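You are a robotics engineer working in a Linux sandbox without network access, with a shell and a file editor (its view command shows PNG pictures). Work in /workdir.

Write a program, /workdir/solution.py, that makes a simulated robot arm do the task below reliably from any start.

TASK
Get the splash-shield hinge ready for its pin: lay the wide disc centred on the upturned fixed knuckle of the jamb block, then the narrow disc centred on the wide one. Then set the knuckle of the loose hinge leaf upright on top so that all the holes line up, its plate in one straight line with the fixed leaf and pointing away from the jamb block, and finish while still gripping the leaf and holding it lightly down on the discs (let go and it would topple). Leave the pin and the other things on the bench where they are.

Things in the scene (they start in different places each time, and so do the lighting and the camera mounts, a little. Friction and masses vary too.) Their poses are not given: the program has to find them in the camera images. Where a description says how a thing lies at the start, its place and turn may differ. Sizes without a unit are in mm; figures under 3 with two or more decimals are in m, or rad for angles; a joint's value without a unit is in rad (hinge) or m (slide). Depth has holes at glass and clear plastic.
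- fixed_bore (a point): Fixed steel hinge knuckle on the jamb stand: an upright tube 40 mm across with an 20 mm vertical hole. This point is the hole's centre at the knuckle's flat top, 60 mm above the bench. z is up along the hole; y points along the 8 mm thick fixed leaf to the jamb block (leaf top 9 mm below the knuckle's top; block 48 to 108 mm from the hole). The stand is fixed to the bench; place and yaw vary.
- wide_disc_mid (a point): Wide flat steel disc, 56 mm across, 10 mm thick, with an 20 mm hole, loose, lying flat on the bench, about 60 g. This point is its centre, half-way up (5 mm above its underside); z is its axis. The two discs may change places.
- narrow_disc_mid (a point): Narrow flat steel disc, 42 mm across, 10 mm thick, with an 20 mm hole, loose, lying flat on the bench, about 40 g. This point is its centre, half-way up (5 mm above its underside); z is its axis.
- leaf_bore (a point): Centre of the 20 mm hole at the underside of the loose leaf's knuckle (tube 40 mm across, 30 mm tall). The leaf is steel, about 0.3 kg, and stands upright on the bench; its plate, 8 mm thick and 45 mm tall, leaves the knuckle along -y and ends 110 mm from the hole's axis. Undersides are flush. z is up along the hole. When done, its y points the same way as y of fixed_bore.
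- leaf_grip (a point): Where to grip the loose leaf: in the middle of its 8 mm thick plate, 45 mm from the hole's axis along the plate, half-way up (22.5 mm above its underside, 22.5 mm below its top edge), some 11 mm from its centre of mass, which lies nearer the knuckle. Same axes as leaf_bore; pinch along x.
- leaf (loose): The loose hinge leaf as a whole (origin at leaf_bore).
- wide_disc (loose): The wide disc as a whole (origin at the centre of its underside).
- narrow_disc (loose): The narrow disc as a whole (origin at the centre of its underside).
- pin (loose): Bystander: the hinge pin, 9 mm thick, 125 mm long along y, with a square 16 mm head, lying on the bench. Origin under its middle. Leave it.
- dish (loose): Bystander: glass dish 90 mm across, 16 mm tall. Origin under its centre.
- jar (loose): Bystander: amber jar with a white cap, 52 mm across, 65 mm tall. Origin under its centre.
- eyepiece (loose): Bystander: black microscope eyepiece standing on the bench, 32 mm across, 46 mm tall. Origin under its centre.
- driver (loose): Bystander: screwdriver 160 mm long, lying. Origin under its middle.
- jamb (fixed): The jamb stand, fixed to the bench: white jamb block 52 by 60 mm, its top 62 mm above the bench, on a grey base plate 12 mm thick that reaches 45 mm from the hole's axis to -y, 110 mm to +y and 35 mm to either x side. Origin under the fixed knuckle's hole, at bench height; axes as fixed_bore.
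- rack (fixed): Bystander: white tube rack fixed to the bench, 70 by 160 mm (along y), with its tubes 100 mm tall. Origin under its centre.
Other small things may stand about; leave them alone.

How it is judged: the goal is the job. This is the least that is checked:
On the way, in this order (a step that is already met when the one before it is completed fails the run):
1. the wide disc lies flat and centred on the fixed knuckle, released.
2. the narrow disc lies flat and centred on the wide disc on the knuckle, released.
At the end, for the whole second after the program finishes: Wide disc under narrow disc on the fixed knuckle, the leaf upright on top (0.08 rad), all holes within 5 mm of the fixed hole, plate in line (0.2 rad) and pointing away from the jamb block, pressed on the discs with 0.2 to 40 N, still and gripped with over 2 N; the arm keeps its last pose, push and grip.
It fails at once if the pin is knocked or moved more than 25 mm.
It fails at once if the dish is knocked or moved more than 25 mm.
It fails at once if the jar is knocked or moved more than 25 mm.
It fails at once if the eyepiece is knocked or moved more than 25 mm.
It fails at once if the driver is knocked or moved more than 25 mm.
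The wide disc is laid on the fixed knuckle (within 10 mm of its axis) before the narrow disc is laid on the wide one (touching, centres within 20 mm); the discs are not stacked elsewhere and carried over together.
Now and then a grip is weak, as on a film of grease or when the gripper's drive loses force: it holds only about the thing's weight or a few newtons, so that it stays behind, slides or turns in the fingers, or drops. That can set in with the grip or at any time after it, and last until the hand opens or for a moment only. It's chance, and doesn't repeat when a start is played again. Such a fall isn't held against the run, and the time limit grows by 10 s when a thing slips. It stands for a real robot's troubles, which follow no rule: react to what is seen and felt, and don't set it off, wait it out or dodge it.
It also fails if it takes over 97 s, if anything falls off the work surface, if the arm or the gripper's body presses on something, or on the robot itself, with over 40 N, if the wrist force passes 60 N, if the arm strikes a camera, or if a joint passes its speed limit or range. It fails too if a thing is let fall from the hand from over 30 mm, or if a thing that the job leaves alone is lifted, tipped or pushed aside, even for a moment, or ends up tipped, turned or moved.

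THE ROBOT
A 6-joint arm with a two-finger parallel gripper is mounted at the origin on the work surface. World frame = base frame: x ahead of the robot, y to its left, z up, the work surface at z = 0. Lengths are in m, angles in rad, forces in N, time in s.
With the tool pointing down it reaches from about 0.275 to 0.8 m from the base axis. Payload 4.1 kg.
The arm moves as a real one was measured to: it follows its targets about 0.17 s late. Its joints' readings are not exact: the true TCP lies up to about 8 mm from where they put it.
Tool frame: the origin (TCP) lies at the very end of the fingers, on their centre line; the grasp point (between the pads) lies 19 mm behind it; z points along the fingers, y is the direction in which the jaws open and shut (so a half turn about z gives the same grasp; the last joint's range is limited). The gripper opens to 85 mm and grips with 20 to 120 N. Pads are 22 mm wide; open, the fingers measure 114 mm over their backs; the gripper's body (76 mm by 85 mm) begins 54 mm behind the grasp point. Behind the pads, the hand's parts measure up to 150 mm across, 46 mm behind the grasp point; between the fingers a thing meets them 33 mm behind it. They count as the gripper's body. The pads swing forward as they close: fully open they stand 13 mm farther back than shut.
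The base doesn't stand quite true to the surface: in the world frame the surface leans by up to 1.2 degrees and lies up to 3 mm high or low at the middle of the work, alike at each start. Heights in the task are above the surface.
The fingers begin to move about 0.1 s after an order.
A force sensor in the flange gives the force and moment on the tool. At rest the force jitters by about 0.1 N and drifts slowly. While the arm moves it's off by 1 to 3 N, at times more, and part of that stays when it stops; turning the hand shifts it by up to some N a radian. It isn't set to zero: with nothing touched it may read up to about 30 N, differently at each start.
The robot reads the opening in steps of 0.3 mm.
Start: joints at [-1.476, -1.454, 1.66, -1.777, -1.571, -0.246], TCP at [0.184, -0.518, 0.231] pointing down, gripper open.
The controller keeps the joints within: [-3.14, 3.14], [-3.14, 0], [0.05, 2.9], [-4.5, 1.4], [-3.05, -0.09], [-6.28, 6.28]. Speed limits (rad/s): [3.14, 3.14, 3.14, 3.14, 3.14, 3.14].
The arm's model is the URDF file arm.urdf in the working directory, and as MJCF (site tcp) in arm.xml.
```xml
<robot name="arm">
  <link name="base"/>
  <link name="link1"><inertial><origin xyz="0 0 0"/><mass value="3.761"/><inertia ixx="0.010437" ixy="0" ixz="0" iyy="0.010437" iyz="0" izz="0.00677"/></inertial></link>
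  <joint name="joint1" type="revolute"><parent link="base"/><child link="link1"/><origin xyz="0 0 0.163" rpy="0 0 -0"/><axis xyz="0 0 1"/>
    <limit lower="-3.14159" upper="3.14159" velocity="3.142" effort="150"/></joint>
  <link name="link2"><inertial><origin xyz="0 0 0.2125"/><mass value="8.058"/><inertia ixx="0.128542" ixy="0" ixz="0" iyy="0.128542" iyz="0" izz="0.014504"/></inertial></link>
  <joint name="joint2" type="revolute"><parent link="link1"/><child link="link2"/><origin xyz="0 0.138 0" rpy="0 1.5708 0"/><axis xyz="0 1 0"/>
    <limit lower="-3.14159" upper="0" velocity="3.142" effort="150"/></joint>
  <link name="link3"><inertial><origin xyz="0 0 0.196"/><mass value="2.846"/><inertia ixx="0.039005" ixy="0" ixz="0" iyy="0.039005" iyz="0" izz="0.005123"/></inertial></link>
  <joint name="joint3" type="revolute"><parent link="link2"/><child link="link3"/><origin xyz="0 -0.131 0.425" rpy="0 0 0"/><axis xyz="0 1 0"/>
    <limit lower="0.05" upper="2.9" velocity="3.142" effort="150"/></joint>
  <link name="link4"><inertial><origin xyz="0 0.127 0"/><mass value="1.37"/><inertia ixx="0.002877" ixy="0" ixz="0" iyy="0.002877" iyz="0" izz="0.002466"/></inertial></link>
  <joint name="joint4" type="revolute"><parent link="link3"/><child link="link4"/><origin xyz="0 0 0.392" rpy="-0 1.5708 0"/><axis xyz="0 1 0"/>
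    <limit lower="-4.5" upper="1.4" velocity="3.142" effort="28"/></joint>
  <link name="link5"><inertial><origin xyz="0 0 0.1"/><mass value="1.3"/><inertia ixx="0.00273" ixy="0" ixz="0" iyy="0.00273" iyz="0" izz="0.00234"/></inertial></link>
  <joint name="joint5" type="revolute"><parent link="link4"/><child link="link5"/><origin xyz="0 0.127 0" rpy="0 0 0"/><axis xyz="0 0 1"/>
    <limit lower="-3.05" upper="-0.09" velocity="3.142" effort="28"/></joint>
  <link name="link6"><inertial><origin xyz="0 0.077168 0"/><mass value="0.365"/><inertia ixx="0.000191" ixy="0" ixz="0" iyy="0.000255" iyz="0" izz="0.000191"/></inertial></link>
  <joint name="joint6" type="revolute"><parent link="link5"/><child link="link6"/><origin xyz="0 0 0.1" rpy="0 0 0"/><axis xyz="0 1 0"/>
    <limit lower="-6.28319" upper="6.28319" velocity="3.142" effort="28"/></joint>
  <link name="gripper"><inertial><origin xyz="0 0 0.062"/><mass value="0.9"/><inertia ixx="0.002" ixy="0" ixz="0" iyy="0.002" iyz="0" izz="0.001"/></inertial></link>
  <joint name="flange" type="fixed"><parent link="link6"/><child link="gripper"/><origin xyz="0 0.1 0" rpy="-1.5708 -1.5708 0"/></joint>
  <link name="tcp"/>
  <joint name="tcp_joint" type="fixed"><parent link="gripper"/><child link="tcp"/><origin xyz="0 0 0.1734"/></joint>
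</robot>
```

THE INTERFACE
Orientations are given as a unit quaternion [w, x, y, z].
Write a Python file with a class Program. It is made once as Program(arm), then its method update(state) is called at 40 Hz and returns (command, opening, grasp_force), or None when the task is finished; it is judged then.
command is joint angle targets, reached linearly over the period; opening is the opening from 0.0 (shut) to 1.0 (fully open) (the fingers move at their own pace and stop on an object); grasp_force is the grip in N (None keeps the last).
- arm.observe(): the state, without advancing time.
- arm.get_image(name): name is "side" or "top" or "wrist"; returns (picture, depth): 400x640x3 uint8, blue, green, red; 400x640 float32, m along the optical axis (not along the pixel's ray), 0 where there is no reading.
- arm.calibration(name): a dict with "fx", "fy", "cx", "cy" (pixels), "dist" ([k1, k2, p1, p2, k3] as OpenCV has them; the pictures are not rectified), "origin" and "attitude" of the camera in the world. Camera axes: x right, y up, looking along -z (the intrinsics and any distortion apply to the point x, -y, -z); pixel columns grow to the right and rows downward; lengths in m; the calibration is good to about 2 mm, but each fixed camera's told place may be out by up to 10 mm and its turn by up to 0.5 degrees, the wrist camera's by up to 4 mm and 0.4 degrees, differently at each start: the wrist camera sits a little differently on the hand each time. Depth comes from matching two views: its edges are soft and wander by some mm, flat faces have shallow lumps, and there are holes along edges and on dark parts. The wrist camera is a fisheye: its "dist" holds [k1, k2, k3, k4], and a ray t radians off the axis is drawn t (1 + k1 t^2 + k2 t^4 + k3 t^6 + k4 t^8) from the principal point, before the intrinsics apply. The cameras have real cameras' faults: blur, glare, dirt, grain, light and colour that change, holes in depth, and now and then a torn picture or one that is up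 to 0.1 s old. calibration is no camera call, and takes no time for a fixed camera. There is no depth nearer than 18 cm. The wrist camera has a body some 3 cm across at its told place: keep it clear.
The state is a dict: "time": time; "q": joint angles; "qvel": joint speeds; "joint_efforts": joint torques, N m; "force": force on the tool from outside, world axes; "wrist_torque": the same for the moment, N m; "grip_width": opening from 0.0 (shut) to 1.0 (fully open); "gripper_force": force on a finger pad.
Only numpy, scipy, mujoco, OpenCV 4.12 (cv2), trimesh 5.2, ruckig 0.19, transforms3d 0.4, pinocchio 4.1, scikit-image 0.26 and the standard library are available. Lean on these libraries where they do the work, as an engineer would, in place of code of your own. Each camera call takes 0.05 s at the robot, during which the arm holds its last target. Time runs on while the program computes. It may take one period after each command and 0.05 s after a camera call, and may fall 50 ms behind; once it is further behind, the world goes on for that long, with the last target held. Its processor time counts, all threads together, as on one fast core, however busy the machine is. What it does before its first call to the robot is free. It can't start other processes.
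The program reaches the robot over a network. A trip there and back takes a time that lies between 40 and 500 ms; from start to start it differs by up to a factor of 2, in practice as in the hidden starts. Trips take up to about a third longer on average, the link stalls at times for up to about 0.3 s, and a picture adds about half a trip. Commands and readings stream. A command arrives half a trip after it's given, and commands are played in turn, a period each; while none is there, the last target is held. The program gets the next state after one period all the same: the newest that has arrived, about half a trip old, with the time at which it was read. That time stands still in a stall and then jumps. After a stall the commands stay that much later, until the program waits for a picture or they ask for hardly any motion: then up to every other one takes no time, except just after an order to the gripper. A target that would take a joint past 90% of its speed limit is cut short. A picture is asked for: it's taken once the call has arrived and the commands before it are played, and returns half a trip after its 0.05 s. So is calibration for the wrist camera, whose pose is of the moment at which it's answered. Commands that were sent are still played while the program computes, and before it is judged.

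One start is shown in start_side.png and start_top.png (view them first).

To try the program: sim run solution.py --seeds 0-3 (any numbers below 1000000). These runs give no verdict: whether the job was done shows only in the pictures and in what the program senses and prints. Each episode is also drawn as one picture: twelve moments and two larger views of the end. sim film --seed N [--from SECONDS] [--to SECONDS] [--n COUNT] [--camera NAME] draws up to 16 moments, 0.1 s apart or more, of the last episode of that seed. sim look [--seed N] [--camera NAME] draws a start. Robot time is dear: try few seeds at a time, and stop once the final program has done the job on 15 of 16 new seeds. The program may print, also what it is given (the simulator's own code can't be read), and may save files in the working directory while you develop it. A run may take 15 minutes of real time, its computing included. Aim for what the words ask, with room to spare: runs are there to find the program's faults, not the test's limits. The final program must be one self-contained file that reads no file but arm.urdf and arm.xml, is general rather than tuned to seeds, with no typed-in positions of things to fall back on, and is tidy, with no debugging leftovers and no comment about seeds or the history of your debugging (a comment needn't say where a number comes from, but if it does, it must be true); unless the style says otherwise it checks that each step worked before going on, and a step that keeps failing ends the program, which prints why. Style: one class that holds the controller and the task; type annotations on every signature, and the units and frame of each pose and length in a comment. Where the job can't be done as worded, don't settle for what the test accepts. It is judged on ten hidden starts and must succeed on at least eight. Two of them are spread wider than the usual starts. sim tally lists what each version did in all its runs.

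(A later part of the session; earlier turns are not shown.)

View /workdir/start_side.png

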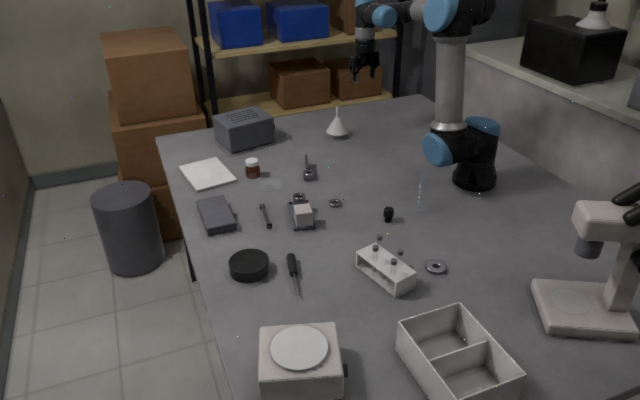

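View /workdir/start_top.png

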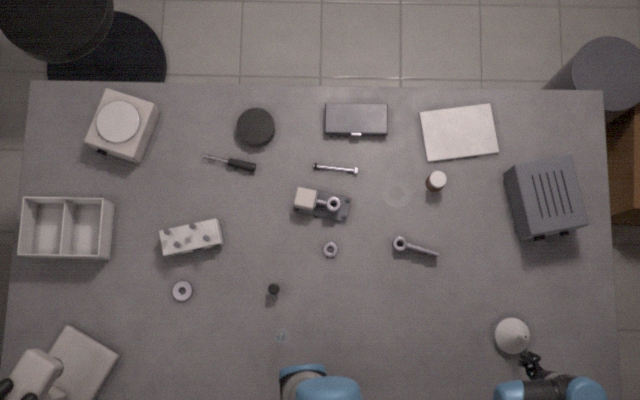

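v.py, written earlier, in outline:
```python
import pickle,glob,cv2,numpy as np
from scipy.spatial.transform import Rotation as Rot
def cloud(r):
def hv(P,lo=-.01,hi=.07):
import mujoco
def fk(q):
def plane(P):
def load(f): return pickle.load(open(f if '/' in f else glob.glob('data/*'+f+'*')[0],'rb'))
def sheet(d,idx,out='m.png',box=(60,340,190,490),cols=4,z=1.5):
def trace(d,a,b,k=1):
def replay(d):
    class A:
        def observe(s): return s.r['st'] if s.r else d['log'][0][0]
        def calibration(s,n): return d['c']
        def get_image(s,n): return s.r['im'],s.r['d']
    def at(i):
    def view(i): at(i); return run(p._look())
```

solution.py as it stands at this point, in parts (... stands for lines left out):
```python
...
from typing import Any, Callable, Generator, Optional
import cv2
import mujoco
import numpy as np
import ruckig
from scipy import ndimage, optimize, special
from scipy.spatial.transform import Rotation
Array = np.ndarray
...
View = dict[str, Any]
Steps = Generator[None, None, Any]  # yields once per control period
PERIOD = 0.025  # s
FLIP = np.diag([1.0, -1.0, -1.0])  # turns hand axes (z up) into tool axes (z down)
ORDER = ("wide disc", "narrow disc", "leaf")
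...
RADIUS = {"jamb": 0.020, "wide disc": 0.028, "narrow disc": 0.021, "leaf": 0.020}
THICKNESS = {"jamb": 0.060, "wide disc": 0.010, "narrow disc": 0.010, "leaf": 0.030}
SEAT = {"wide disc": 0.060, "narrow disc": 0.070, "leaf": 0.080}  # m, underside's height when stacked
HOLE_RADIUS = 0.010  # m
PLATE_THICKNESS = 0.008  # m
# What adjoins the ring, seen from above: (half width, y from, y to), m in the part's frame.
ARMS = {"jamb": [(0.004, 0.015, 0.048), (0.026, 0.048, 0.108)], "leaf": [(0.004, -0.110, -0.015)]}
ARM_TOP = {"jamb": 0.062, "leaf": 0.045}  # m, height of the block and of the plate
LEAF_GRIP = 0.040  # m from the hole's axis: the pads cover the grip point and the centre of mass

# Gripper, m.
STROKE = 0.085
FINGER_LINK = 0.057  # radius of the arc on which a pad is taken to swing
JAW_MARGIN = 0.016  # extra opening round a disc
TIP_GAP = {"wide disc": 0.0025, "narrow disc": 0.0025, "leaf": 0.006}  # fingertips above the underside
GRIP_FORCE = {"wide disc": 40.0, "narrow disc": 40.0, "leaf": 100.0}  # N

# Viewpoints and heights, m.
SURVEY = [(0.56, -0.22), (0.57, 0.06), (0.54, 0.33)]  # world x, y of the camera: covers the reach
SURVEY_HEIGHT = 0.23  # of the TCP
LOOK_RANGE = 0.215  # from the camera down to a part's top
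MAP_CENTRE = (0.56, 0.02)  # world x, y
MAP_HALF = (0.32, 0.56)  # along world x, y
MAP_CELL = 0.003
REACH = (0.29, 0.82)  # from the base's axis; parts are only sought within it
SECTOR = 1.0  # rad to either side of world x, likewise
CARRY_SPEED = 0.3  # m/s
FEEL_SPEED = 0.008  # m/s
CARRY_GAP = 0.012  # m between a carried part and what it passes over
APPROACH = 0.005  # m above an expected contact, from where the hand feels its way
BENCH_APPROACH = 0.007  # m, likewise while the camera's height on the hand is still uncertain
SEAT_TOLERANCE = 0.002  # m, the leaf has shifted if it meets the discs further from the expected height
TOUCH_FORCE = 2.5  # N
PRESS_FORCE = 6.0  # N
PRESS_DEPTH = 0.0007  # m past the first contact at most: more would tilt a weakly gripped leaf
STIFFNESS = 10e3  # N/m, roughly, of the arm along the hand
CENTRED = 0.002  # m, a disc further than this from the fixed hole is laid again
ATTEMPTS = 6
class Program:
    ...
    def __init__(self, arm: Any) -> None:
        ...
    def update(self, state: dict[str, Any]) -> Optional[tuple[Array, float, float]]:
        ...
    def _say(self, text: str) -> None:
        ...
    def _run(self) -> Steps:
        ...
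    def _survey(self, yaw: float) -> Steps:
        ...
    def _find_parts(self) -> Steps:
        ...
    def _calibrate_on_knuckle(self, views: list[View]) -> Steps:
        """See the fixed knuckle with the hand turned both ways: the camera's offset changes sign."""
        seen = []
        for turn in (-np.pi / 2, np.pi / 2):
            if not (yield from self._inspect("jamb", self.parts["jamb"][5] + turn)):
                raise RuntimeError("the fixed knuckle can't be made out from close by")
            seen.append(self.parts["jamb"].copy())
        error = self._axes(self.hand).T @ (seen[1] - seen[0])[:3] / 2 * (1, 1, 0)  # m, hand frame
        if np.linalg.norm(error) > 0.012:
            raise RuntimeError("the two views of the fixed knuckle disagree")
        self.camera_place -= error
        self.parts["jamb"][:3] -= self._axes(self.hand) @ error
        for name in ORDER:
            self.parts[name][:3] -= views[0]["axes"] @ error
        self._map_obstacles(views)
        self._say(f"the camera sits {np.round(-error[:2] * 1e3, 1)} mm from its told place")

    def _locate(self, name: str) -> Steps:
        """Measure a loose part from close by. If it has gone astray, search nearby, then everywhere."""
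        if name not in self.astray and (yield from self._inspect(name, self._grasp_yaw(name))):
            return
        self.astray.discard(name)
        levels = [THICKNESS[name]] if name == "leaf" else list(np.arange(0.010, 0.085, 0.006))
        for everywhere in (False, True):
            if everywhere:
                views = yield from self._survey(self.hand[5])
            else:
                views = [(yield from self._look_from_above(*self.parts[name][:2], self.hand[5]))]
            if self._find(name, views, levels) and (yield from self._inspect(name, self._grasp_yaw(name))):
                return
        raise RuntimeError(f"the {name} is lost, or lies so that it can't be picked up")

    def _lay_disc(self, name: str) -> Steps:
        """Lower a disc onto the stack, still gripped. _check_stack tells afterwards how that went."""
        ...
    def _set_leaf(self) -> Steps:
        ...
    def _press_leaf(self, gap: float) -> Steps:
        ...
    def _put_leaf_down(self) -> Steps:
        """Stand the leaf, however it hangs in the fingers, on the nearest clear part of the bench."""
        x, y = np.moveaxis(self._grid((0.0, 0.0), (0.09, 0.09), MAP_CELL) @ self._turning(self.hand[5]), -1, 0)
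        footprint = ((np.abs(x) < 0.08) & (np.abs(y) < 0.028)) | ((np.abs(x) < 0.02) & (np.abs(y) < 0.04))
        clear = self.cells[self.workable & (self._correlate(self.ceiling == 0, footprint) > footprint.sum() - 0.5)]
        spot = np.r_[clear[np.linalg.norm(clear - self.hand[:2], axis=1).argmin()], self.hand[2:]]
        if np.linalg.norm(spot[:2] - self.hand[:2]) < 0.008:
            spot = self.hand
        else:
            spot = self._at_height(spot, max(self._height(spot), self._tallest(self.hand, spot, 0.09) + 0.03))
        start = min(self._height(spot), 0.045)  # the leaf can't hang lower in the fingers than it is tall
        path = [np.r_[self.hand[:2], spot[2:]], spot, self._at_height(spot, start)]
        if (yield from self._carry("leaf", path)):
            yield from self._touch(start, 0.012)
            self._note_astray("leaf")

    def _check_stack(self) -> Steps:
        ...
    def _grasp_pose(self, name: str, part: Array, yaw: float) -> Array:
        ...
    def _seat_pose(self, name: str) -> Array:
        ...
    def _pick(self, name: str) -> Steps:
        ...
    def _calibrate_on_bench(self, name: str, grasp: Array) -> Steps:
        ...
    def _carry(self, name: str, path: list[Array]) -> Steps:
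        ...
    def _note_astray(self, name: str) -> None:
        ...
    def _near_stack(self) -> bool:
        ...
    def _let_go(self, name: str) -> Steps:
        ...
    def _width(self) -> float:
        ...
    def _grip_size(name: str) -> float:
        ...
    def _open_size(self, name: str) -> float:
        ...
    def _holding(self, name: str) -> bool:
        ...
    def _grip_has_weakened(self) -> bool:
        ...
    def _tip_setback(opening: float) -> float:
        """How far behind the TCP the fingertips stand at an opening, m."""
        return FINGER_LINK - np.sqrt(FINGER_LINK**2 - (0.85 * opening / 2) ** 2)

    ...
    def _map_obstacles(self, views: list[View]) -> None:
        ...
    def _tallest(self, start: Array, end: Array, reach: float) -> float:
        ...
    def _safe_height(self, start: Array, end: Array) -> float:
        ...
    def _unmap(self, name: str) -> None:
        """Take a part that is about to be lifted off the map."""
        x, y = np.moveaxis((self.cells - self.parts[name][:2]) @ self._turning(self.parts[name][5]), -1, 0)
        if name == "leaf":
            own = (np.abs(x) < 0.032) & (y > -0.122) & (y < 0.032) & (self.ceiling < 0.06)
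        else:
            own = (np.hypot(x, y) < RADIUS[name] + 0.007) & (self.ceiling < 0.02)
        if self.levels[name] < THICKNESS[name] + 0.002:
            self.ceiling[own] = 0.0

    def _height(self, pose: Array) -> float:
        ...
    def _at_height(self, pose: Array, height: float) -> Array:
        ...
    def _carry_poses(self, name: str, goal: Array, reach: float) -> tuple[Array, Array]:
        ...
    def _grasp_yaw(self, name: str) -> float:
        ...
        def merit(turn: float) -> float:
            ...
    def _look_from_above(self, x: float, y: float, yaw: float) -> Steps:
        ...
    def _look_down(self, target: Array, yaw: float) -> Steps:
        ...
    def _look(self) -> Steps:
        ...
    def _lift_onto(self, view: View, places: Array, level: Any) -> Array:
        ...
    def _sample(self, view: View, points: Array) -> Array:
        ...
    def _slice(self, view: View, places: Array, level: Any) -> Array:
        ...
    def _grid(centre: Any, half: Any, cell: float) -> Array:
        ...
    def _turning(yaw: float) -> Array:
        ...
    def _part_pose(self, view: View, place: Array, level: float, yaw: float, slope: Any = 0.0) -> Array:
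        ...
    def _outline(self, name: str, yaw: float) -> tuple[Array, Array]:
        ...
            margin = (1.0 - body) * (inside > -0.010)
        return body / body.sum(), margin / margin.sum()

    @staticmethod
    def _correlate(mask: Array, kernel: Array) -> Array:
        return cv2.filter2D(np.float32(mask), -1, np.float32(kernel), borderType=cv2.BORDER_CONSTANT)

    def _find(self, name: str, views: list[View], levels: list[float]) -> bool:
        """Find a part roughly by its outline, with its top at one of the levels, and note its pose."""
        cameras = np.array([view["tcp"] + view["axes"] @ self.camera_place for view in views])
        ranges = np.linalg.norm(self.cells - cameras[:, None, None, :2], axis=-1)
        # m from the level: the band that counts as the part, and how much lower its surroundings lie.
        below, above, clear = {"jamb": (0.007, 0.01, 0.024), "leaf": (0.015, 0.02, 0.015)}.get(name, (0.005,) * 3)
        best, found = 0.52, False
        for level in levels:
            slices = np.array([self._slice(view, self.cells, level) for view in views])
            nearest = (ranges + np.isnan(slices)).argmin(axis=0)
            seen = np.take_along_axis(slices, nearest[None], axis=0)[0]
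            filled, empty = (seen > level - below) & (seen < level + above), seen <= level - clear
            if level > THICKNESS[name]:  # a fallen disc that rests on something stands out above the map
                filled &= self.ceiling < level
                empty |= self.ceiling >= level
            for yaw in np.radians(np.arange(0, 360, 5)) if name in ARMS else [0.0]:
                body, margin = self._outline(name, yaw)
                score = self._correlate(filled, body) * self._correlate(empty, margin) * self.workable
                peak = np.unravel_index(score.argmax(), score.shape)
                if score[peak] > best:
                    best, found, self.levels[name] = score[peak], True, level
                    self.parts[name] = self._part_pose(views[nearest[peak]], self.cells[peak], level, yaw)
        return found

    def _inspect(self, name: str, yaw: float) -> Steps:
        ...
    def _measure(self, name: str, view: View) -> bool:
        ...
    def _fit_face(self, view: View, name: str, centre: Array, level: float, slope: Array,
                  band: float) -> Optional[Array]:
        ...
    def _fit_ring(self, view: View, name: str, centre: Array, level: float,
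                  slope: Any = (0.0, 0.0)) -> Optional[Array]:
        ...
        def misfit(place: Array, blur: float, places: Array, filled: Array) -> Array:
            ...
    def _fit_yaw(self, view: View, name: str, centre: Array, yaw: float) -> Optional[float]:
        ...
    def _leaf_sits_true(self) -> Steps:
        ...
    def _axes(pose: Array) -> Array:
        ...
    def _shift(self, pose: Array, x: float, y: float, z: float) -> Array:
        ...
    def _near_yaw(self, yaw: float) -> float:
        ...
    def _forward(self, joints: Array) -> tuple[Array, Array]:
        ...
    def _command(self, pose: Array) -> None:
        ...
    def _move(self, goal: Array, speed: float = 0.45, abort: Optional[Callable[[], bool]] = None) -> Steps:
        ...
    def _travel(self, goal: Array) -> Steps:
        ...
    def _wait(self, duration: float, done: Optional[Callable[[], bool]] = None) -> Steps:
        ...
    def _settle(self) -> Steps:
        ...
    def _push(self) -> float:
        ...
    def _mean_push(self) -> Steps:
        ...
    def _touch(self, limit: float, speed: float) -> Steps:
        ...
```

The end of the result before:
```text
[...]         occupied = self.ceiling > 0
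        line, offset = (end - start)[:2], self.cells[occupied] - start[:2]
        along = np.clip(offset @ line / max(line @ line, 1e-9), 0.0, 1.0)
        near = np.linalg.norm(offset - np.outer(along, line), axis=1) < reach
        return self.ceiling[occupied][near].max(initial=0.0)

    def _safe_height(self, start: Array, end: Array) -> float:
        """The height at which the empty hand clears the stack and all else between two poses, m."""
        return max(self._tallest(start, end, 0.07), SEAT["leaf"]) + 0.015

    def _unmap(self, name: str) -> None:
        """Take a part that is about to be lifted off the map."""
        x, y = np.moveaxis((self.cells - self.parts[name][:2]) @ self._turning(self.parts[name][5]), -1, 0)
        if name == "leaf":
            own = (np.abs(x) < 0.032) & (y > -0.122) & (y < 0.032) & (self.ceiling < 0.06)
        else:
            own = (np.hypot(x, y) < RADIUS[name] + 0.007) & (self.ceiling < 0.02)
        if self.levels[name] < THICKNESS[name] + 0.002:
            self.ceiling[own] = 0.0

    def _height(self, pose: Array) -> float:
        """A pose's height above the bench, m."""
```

```bash
cd /workdir; python3 - <<'E'
s=open('solution.py').read()
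def rep(a,b):
    global s
    assert s.count(a)==1,(a,s.count(a)); s=s.replace(a,b)
rep('''        # m from the level: the band that counts as the part, and how much lower its surroundings lie.
        below, above, clear = {"jamb": (0.007, 0.01, 0.024), "leaf": (0.015, 0.02, 0.015)}.get(name, (0.005,) * 3)
''','''        allowed = self.workable
        if avoid:
            allowed = allowed & (np.linalg.norm(self.cells - self.parts[name][:2], axis=-1) > avoid)
        # The band about the level that counts as the part, m.
        below, above = {"jamb": (0.024, 0.01), "leaf": (0.015, 0.02)}.get(name, (0.005, 0.005))
''')
rep('seen <= level - clear','seen <= level - below')
rep('margin) * self.workable','margin) * allowed')
rep('''levels: list[float]) -> bool:
        """Find a part roughly by its outline, with its top at one of the levels, and note its pose."""''','''levels: list[float], avoid: float = 0.0) -> bool:
        """Find a part roughly by its outline, with its top at one of the levels (m), and note its pose.

        Places within avoid (m) of the pose noted so far are passed over.
        """''')
rep('''        seen = []
        for turn in (-np.pi / 2, np.pi / 2):
            if not (yield from self._inspect("jamb", self.parts["jamb"][5] + turn)):
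                raise RuntimeError("the fixed knuckle can't be made out from close by")
            seen.append(self.parts["jamb"].copy())
''','''        seen = []
        for turn in (-np.pi / 2, np.pi / 2):
            found = yield from self._inspect("jamb", self.parts["jamb"][5] + turn)
            if not found and not seen and self._find("jamb", views, [THICKNESS["jamb"]], avoid=0.1):
                found = yield from self._inspect("jamb", self.parts["jamb"][5] + turn)
            if not found:
                raise RuntimeError("the fixed knuckle can't be made out from close by")
            seen.append(self.parts["jamb"].copy())
''')
rep('''        for everywhere in (False, True):
            if everywhere:
                views = yield from self._survey(self.hand[5])
            else:
                views = [(yield from self._look_from_above(*self.parts[name][:2], self.hand[5]))]
            if self._find(name, views, levels) and (yield from self._inspect(name, self._grasp_yaw(name))):
                return
''','''        views = [(yield from self._look_from_above(*self.parts[name][:2], self.hand[5]))]
        if self._find(name, views, levels) and (yield from self._inspect(name, self._grasp_yaw(name))):
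            return
        views = yield from self._survey(self.hand[5])
        if self._find(name, views, levels, avoid=0.02) and (yield from self._inspect(name, self._grasp_yaw(name))):
            return
''')
rep('"""Take a part that is about to be lifted off the map."""','"""Clear a part\'s own cells on the map, as it is about to be lifted from the bench."""')
rep('''        return FINGER_LINK - np.sqrt(FINGER_LINK**2 - (0.85 * opening / 2) ** 2)''','''        return FINGER_ARC - np.sqrt(FINGER_ARC**2 - (opening / 2) ** 2)''')
rep('FINGER_LINK = 0.057  # radius of the arc on which a pad is taken to swing','FINGER_ARC = 0.077  # radius of an arc that sets the pads back 13 mm when fully open')
open('solution.py','w').write(s)
import numpy as np
for w in (.008,.042,.056,.072,.085): print(.077-np.sqrt(.077**2-w*w/4), .057-np.sqrt(.057**2-(.85*w/2)**2))
E
cat > inj2.py <<'E'

_Dbg = Program
class Program(_Dbg):
    n=0; m=0; j=0
    def _leaf_sits_true(s):
        r=yield from super()._leaf_sits_true(); s.n+=1
        if s.n==2: print('INJECT fail check'); return False
        return r
    def _press_leaf(s,gap):
        r=yield from super()._press_leaf(gap); s.m+=1
        if s.m==1: print('INJECT fail press'); return False
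        return r
    def _find(s,name,views,levels,avoid=0.):
        r=super()._find(name,views,levels,avoid)
        if name=='jamb' and not s.j: s.j=1; print('INJECT rack'); super()._find(name,views,levels,.14)
        return r
E
cat solution.py dbg.py inj2.py > dev.py; sim run dev.py --seeds 30
```

```text
0.00010396629214222408 0.00010149386846786124
0.0029189632901914647 0.002867038691754538
0.005271344638282813 0.005206564122468178
0.00893385569903346 0.008910084217166693
0.012791355722145945 0.012909361821357136
seed 30: ran (92.21 s, 2.38 s of it while the program computed)
  peaks (forces smoothed over 0.04 s; joint_speed as a share of its limit): {'wrist_N': 27.57, 'joint_speed': 0.7}
  printed:
    cam [0.06837898 0.01831452 0.14280717]
    INJECT rack
     15.5 s  the camera sits [ 2.5 -1.6] mm from its told place
     20.8 s  the bench is felt +2.2 mm from where it is seen
     27.3 s  the wide disc lies on the stack, 0.4 mm off the fixed hole
     36.5 s  the wide disc lies on the stack, 0.3 mm off the fixed hole
     36.5 s  the narrow disc lies on the stack, 0.1 mm off the fixed hole
    INJECT fail check
     44.4 s  the grip on the leaf has given way
     57.8 s  the grip on the leaf has given way
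     71.4 s  done: the leaf met the discs +0.3 mm from the expected height, is pressed with 5.9 N and gripped with 100 N
    INJECT fail press
     71.4 s  the leaf does not sit on the discs as it should
     80.0 s  the wide disc lies on the stack, 0.3 mm off the fixed hole
     80.0 s  the narrow disc lies on the stack, 0.2 mm off the fixed hole
     90.8 s  done: the leaf met the discs +0.2 mm from the expected height, is pressed with 6.0 N and gripped with 99 N
    saved data/r218385_544.pkl
seed 30 drawn, picture: /workdir/pics/film_21_30.png
1 run
```

```bash
cd /workdir; python3 -c "
from v import *
d=load('r218385'); trace(d,55.6,58.2,4); trace(d,58.2,62,8)
print([(i,r['st']['time']) for i,r in enumerate(d['rec'])])
idx=[i for i,r in enumerate(d['rec']) if r['st']['gripper_force']>3]; sheet(d,idx,cols=len(idx),box=(130,290,270,430),z=1.5)"
```

View /workdir/m.png

```text
55.608 cmd 104.03 z 104.03 [  7.  -14.8  12.6] [0.113 0.525 0.556] w 32.0 g 0.0
55.708 cmd 104.03 z 103.99 [  5.4 -15.3  14.9] [0.109 0.514 0.565] w 32.0 g 0.0
55.800 cmd 104.01 z 104.01 [  5.  -14.3  12.2] [0.227 0.572 0.562] w 32.0 g 0.0
55.825 cmd 102.07 z 104.02 [  6.  -14.5  12.5] [0.26  0.598 0.566] w 32.0 g 0.0
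56.000 cmd 93.41 z 104.14 [  4.9 -14.2  12.9] [0.278 0.585 0.567] w 32.0 g 0.0
56.108 cmd 77.16 z 103.57 [  5.  -14.7  13.7] [0.249 0.585 0.56 ] w 32.0 g 0.0
56.200 cmd 57.36 z 100.41 [  5.6 -14.9  14.4] [0.243 0.573 0.566] w 32.0 g 0.0
56.308 cmd 37.52 z 90.34 [  5.7 -14.6  13.7] [0.225 0.596 0.542] w 32.0 g 0.0
56.400 cmd 20.94 z 76.29 [  4.5 -13.8  13.3] [0.231 0.573 0.557] w 32.0 g 0.0
56.508 cmd 11.85 z 56.30 [  4.3 -12.7  12.5] [0.237 0.579 0.559] w 32.0 g 0.0
56.608 cmd 9.67 z 37.73 [  5.9 -14.6  12.8] [0.23  0.564 0.55 ] w 32.0 g 0.0
56.708 cmd 9.64 z 22.95 [  6.2 -15.   12.8] [0.225 0.58  0.561] w 32.0 g 0.0
56.808 cmd 9.64 z 14.42 [  5.3 -15.   12.1] [0.222 0.577 0.539] w 32.0 g 0.0
56.900 cmd 9.64 z 11.28 [  5.4 -14.6  12.6] [0.231 0.572 0.541] w 32.0 g 0.0
57.008 cmd 9.64 z 10.07 [  5.4 -14.2  13. ] [0.219 0.576 0.545] w 32.0 g 0.0
57.100 cmd 9.64 z 9.78 [  5.4 -14.2  13.4] [0.229 0.575 0.545] w 32.0 g 0.0
57.208 cmd 9.64 z 9.68 [  5.  -14.2  13.4] [0.229 0.583 0.544] w 32.0 g 0.0
57.308 cmd 9.64 z 9.65 [  5.5 -14.3  13.3] [0.218 0.576 0.553] w 32.0 g 0.0
57.408 cmd 9.64 z 9.64 [  5.5 -14.3  13.6] [0.225 0.576 0.543] w 23.7 g 0.0
57.500 cmd 9.64 z 9.64 [  5.1 -14.2  13.4] [0.227 0.58  0.549] w 10.1 g 0.0
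57.600 cmd 9.64 z 9.78 [  4.9 -13.8  15.3] [0.253 0.619 0.546] w 6.9 g 98.9
57.708 cmd 11.14 z 9.78 [  4.9 -14.   15. ] [0.234 0.612 0.547] w 6.9 g 98.9
57.800 cmd 12.57 z 9.66 [  5.5 -14.3  12.2] [0.197 0.429 0.547] w 7.7 g 14.8
57.908 cmd 12.57 z 10.44 [  4.9 -13.7  12.2] [0.227 0.513 0.544] w 7.7 g 9.0
58.008 cmd 12.57 z 11.76 [  5.2 -14.5  12. ] [0.222 0.628 0.551] w 7.7 g 8.7
58.108 cmd 12.57 z 12.29 [  5.  -14.5  12.2] [0.224 0.619 0.543] w 7.7 g 8.6
58.208 cmd 12.57 z 12.44 [  5.5 -14.5  11.9] [0.224 0.519 0.543] w 7.7 g 8.5
58.408 cmd 10.47 z 12.50 [  4.9 -14.1  12.7] [0.256 0.639 0.549] w 7.7 g 8.6
58.608 cmd 8.78 z 11.18 [  4.6 -14.5  14.2] [0.217 0.73  0.551] w 7.7 g 9.2
58.808 cmd 6.99 z 9.39 [  5.1 -14.3  13.9] [0.218 0.747 0.553] w 7.7 g 9.2
58.942 cmd 5.82 z 8.22 [  4.8 -14.2  14.1] [0.223 0.74  0.552] w 7.7 g 9.2
59.208 cmd 3.81 z 6.21 [  4.2 -14.5  14.5] [0.22  0.76  0.554] w 7.7 g 9.2
59.408 cmd 2.17 z 4.57 [  4.2 -14.8  14. ] [0.224 0.731 0.553] w 7.7 g 8.9
59.608 cmd 3.59 z 3.36 [  3.8 -14.   25.8] [0.312 0.832 0.559] w 8.0 g 11.4
59.808 cmd 3.59 z 3.40 [ -3.8 -15.3  22.8] [0.037 2.929 0.531] w 16.3 g 4.9
60.000 cmd 7.98 z 3.54 [  5.1 -14.4  13. ] [0.225 0.565 0.553] w 32.0 g 0.0
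60.208 cmd 57.03 z 5.00 [  5.1 -14.1  11.8] [0.222 0.571 0.548] w 32.0 g 0.0
60.400 cmd 97.25 z 32.07 [  6.3 -14.1  10.7] [0.218 0.568 0.543] w 32.0 g 0.0
60.608 cmd 100.70 z 82.22 [  5.8 -13.7  14.9] [0.227 0.566 0.554] w 32.0 g 0.0
60.800 cmd 141.90 z 97.95 [  5.1 -15.3  13. ] [0.286 0.585 0.559] w 32.0 g 0.0
61.008 cmd 208.62 z 127.08 [  4.3 -13.7  10.5] [0.314 0.591 0.541] w 32.0 g 0.0
61.200 cmd 229.96 z 185.38 [  5.7 -14.3  14.4] [0.138 0.522 0.539] w 32.0 g 0.0
61.408 cmd 230.00 z 223.81 [  5.8 -15.   13.8] [0.136 0.538 0.546] w 32.0 g 0.0
61.600 cmd 230.00 z 229.36 [  4.7 -14.2  12.9] [0.193 0.538 0.538] w 32.0 g 0.0
[(0, 2.3), (1, 4.0), (2, 5.65), (3, 9.5167), (4, 9.7333), (5, 12.775), (6, 15.475), (7, 16.8417), (8, 27.3), (9, 28.8083), (10, 36.45), (11, 38.4), (12, 42.2417), (13, 44.3833), (14, 53.55), (15, 55.3333), (16, 61.9333), (17, 63.6333), (18, 67.3833), (19, 68.4833), (20, 80.0083), (21, 81.375), (22, 82.9917), (23, 86.525), (24, 87.825)]
```

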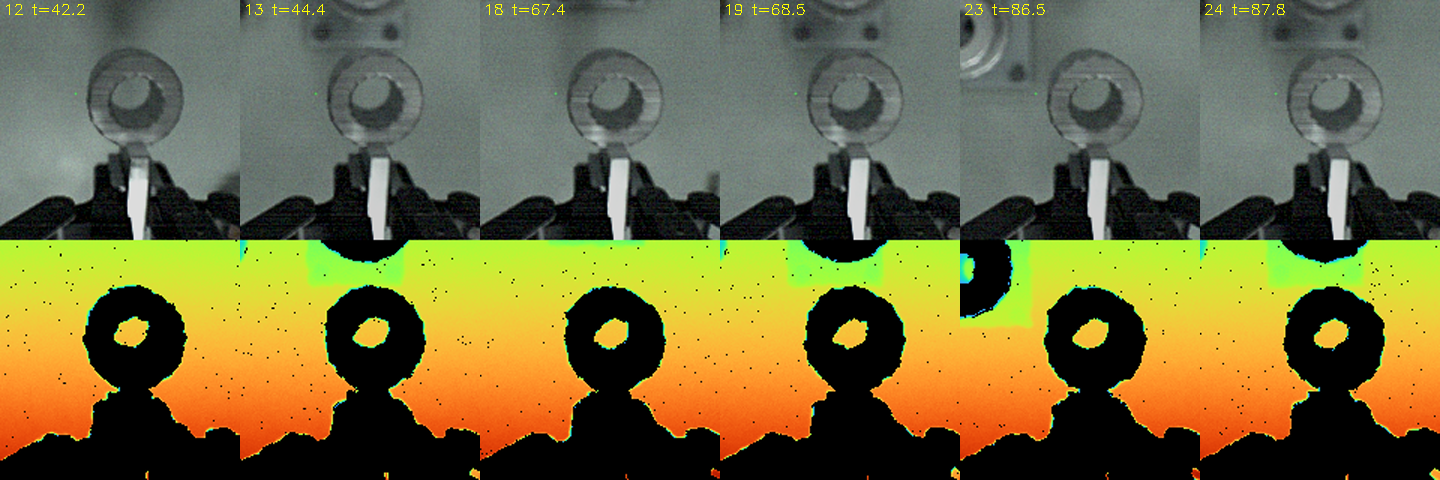

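```bash
cd /workdir; sed -i 's/yield from self._touch(start, 0.012)/yield from self._touch(start - TIP_GAP["leaf"] \/ 2, 0.012)/' solution.py; awk 'length>120' solution.py; sim run solution.py --seeds 1000-1007 > f1.txt; cat f1.txt
```

```text
seed 1000: ran (45.37 s, 0.6 s of it while the program computed)
  peaks (forces smoothed over 0.04 s; joint_speed as a share of its limit): {'wrist_N': 9.04, 'joint_speed': 0.67}
  printed:
     10.2 s  the camera sits [ 0.1 -1.2] mm from its told place
     17.5 s  the bench is felt -1.6 mm from where it is seen
     24.9 s  the wide disc lies on the stack, 0.4 mm off the fixed hole
     34.5 s  the wide disc lies on the stack, 0.3 mm off the fixed hole
     34.5 s  the narrow disc lies on the stack, 0.3 mm off the fixed hole
     44.0 s  done: the leaf met the discs +0.3 mm from the expected height, is pressed with 6.0 N and gripped with 101 N
seed 1001: ran (43.5 s, 0.82 s of it while the program computed)
  peaks (forces smoothed over 0.04 s; joint_speed as a share of its limit): {'wrist_N': 14.04, 'joint_speed': 0.67}
  printed:
     10.9 s  the camera sits [2.8 0.8] mm from its told place
     16.7 s  the bench is felt +1.2 mm from where it is seen
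     23.9 s  the wide disc lies on the stack, 0.4 mm off the fixed hole
     32.4 s  the wide disc lies on the stack, 0.4 mm off the fixed hole
     32.4 s  the narrow disc lies on the stack, 0.6 mm off the fixed hole
     42.1 s  done: the leaf met the discs +0.3 mm from the expected height, is pressed with 5.6 N and gripped with 99 N
seed 1002: ran (48.04 s, 0.63 s of it while the program computed)
  peaks (forces smoothed over 0.04 s; joint_speed as a share of its limit): {'wrist_N': 21.28, 'joint_speed': 0.68}
  printed:
     10.9 s  the camera sits [ 1.3 -1.2] mm from its told place
     18.2 s  the bench is felt -2.3 mm from where it is seen
     25.2 s  the wide disc lies on the stack, 0.8 mm off the fixed hole
     34.9 s  the wide disc lies on the stack, 0.8 mm off the fixed hole
     34.9 s  the narrow disc lies on the stack, 0.7 mm off the fixed hole
     46.6 s  done: the leaf met the discs +0.2 mm from the expected height, is pressed with 5.3 N and gripped with 101 N
seed 1003: ran (49.36 s, 0.59 s of it while the program computed)
  peaks (forces smoothed over 0.04 s; joint_speed as a share of its limit): {'wrist_N': 11.24, 'joint_speed': 0.67}
  printed:
     10.4 s  the camera sits [ 2.7 -1.5] mm from its told place
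     15.7 s  the bench is felt +2.1 mm from where it is seen
     22.3 s  the wide disc lies on the stack, 0.2 mm off the fixed hole
     26.4 s  the narrow disc has slipped out of the fingers
     38.3 s  the wide disc lies on the stack, 0.3 mm off the fixed hole
     38.3 s  the narrow disc lies on the stack, 0.4 mm off the fixed hole
     48.0 s  done: the leaf met the discs +0.2 mm from the expected height, is pressed with 5.1 N and gripped with 99 N
seed 1004: ran (46.18 s, 0.63 s of it while the program computed)
  peaks (forces smoothed over 0.04 s; joint_speed as a share of its limit): {'wrist_N': 15.92, 'joint_speed': 0.67}
  printed:
     10.4 s  the camera sits [ 3.1 -1. ] mm from its told place
     17.4 s  the bench is felt -3.6 mm from where it is seen
     24.1 s  the wide disc lies on the stack, 0.8 mm off the fixed hole
     34.4 s  the wide disc lies on the stack, 0.6 mm off the fixed hole
     34.4 s  the narrow disc lies on the stack, 0.2 mm off the fixed hole
     44.8 s  done: the leaf met the discs +0.1 mm from the expected height, is pressed with 5.5 N and gripped with 76 N
seed 1005: ran (46.17 s, 0.68 s of it while the program computed)
  peaks (forces smoothed over 0.04 s; joint_speed as a share of its limit): {'wrist_N': 16.54, 'joint_speed': 0.69}
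  printed:
     10.7 s  the camera sits [-2.1 -0.7] mm from its told place
     17.7 s  the bench is felt -1.8 mm from where it is seen
     24.4 s  the wide disc lies on the stack, 0.6 mm off the fixed hole
     33.9 s  the wide disc lies on the stack, 0.5 mm off the fixed hole
     33.9 s  the narrow disc lies on the stack, 0.4 mm off the fixed hole
     44.8 s  done: the leaf met the discs +0.1 mm from the expected height, is pressed with 5.9 N and gripped with 100 N
seed 1006: ran (42.92 s, 0.65 s of it while the program computed)
  peaks (forces smoothed over 0.04 s; joint_speed as a share of its limit): {'wrist_N': 16.65, 'joint_speed': 0.68}
  printed:
     10.5 s  the camera sits [-1.4 -2.4] mm from its told place
     15.5 s  the bench is felt +3.3 mm from where it is seen
     22.1 s  the wide disc lies on the stack, 0.4 mm off the fixed hole
     30.7 s  the wide disc lies on the stack, 0.3 mm off the fixed hole
     30.7 s  the narrow disc lies on the stack, 0.4 mm off the fixed hole
     41.5 s  done: the leaf met the discs +0.2 mm from the expected height, is pressed with 6.0 N and gripped with 101 N
seed 1007: ran (44.28 s, 0.63 s of it while the program computed)
  peaks (forces smoothed over 0.04 s; joint_speed as a share of its limit): {'wrist_N': 15.64, 'joint_speed': 0.68}
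  printed:
     10.4 s  the camera sits [-2.1 -2.1] mm from its told place
     16.3 s  the bench is felt +0.3 mm from where it is seen
     23.1 s  the wide disc lies on the stack, 0.2 mm off the fixed hole
     32.0 s  the wide disc lies on the stack, 0.4 mm off the fixed hole
     32.0 s  the narrow disc lies on the stack, 0.3 mm off the fixed hole
     42.9 s  done: the leaf met the discs +0.2 mm from the expected height, is pressed with 6.2 N and gripped with 100 N
seed 1000 drawn, picture: /workdir/pics/film_29_1000.png
seed 1001 drawn, picture: /workdir/pics/film_29_1001.png
seed 1002 drawn, picture: /workdir/pics/film_29_1002.png
seed 1003 drawn, picture: /workdir/pics/film_29_1003.png
seed 1004 drawn, picture: /workdir/pics/film_29_1004.png
seed 1005 drawn, picture: /workdir/pics/film_29_1005.png
seed 1006 drawn, picture: /workdir/pics/film_29_1006.png
seed 1007 drawn, picture: /workdir/pics/film_29_1007.png
8 run
```

```bash
cd /workdir; sim run solution.py --seeds 1008-1015 > f2.txt; grep -v "camera sits\|printed" f2.txt; python3 -c "
import cv2,glob,numpy as np
T=[]
for s in range(1000,1016):
    t=cv2.resize(cv2.imread(glob.glob(f'pics/film_*_{s}.png')[0])[785:965,225:405],None,fx=2.2,fy=2.2,interpolation=cv2.INTER_CUBIC); cv2.putText(t,str(s),(4,20),0,.7,(0,0,255),2); T.append(t)
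cv2.imwrite('m.png',np.vstack([np.hstack(T[i:i+4]) for i in range(0,16,4)]))"; sim film --seed 1004 --from 44.2 --to 46.2 --n 6 --camera wrist
```

View /workdir/m.png

```text
seed 1008: ran (45.93 s, 0.65 s of it while the program computed)
  peaks (forces smoothed over 0.04 s; joint_speed as a share of its limit): {'wrist_N': 16.37, 'joint_speed': 0.67}
     18.0 s  the bench is felt -2.9 mm from where it is seen
     24.5 s  the wide disc lies on the stack, 0.4 mm off the fixed hole
     34.6 s  the wide disc lies on the stack, 0.4 mm off the fixed hole
     34.6 s  the narrow disc lies on the stack, 0.3 mm off the fixed hole
     44.5 s  done: the leaf met the discs +0.2 mm from the expected height, is pressed with 5.7 N and gripped with 100 N
seed 1009: ran (43.2 s, 0.58 s of it while the program computed)
  peaks (forces smoothed over 0.04 s; joint_speed as a share of its limit): {'wrist_N': 13.99, 'joint_speed': 0.68}
     15.5 s  the bench is felt +1.7 mm from where it is seen
     22.0 s  the wide disc lies on the stack, 0.5 mm off the fixed hole
     31.5 s  the wide disc lies on the stack, 0.5 mm off the fixed hole
     31.5 s  the narrow disc lies on the stack, 0.4 mm off the fixed hole
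     41.8 s  done: the leaf met the discs +0.2 mm from the expected height, is pressed with 6.4 N and gripped with 100 N
seed 1010: ran (50.97 s, 0.63 s of it while the program computed)
  peaks (forces smoothed over 0.04 s; joint_speed as a share of its limit): {'wrist_N': 16.12, 'joint_speed': 0.67}
     15.8 s  the bench is felt +3.4 mm from where it is seen
     17.3 s  the wide disc has slipped out of the fingers
     28.9 s  the wide disc lies on the stack, 0.3 mm off the fixed hole
     39.8 s  the wide disc lies on the stack, 0.2 mm off the fixed hole
     39.8 s  the narrow disc lies on the stack, 0.2 mm off the fixed hole
     49.6 s  done: the leaf met the discs +0.3 mm from the expected height, is pressed with 5.2 N and gripped with 100 N
seed 1011: ran (47.93 s, 0.61 s of it while the program computed)
  peaks (forces smoothed over 0.04 s; joint_speed as a share of its limit): {'wrist_N': 15.87, 'joint_speed': 0.68}
     17.6 s  the bench is felt +0.1 mm from where it is seen
     25.1 s  the wide disc lies on the stack, 0.4 mm off the fixed hole
     35.1 s  the wide disc lies on the stack, 0.4 mm off the fixed hole
     35.1 s  the narrow disc lies on the stack, 0.4 mm off the fixed hole
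     46.5 s  done: the leaf met the discs +0.1 mm from the expected height, is pressed with 6.2 N and gripped with 100 N
seed 1012: ran (12.03 s, 0.64 s of it while the program computed)
  peaks (forces smoothed over 0.04 s; joint_speed as a share of its limit): {'wrist_N': 1.87, 'joint_speed': 0.68}
     10.7 s  stopped: the fixed knuckle can't be made out from close by
seed 1013: ran (46.93 s, 0.68 s of it while the program computed)
  peaks (forces smoothed over 0.04 s; joint_speed as a share of its limit): {'wrist_N': 12.72, 'joint_speed': 0.68}
     18.6 s  the bench is felt -1.8 mm from where it is seen
     25.9 s  the wide disc lies on the stack, 0.5 mm off the fixed hole
     35.1 s  the wide disc lies on the stack, 0.5 mm off the fixed hole
     35.1 s  the narrow disc lies on the stack, 0.2 mm off the fixed hole
     45.5 s  done: the leaf met the discs +0.1 mm from the expected height, is pressed with 6.3 N and gripped with 100 N
seed 1014: ran (44.61 s, 0.6 s of it while the program computed)
  peaks (forces smoothed over 0.04 s; joint_speed as a share of its limit): {'wrist_N': 13.8, 'joint_speed': 0.68}
     16.7 s  the bench is felt -0.4 mm from where it is seen
     23.7 s  the wide disc lies on the stack, 0.6 mm off the fixed hole
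     33.1 s  the wide disc lies on the stack, 0.6 mm off the fixed hole
     33.1 s  the narrow disc lies on the stack, 0.5 mm off the fixed hole
     43.2 s  done: the leaf met the discs +0.2 mm from the expected height, is pressed with 6.2 N and gripped with 99 N
seed 1015: ran (45.18 s, 0.63 s of it while the program computed)
  peaks (forces smoothed over 0.04 s; joint_speed as a share of its limit): {'wrist_N': 10.58, 'joint_speed': 0.68}
     16.9 s  the bench is felt +1.4 mm from where it is seen
     24.2 s  the wide disc lies on the stack, 0.2 mm off the fixed hole
     33.5 s  the wide disc lies on the stack, 0.2 mm off the fixed hole
     33.5 s  the narrow disc lies on the stack, 0.4 mm off the fixed hole
     43.8 s  done: the leaf met the discs +0.3 mm from the expected height, is pressed with 5.3 N and gripped with 100 N
seed 1008 drawn, picture: /workdir/pics/film_37_1008.png
seed 1009 drawn, picture: /workdir/pics/film_37_1009.png
seed 1010 drawn, picture: /workdir/pics/film_37_1010.png
seed 1011 drawn, picture: /workdir/pics/film_37_1011.png
seed 1012 drawn, picture: /workdir/pics/film_37_1012.png
seed 1013 drawn, picture: /workdir/pics/film_37_1013.png
seed 1014 drawn, picture: /workdir/pics/film_37_1014.png
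seed 1015 drawn, picture: /workdir/pics/film_37_1015.png
8 run
picture: /workdir/pics/part_1_1004.png
```

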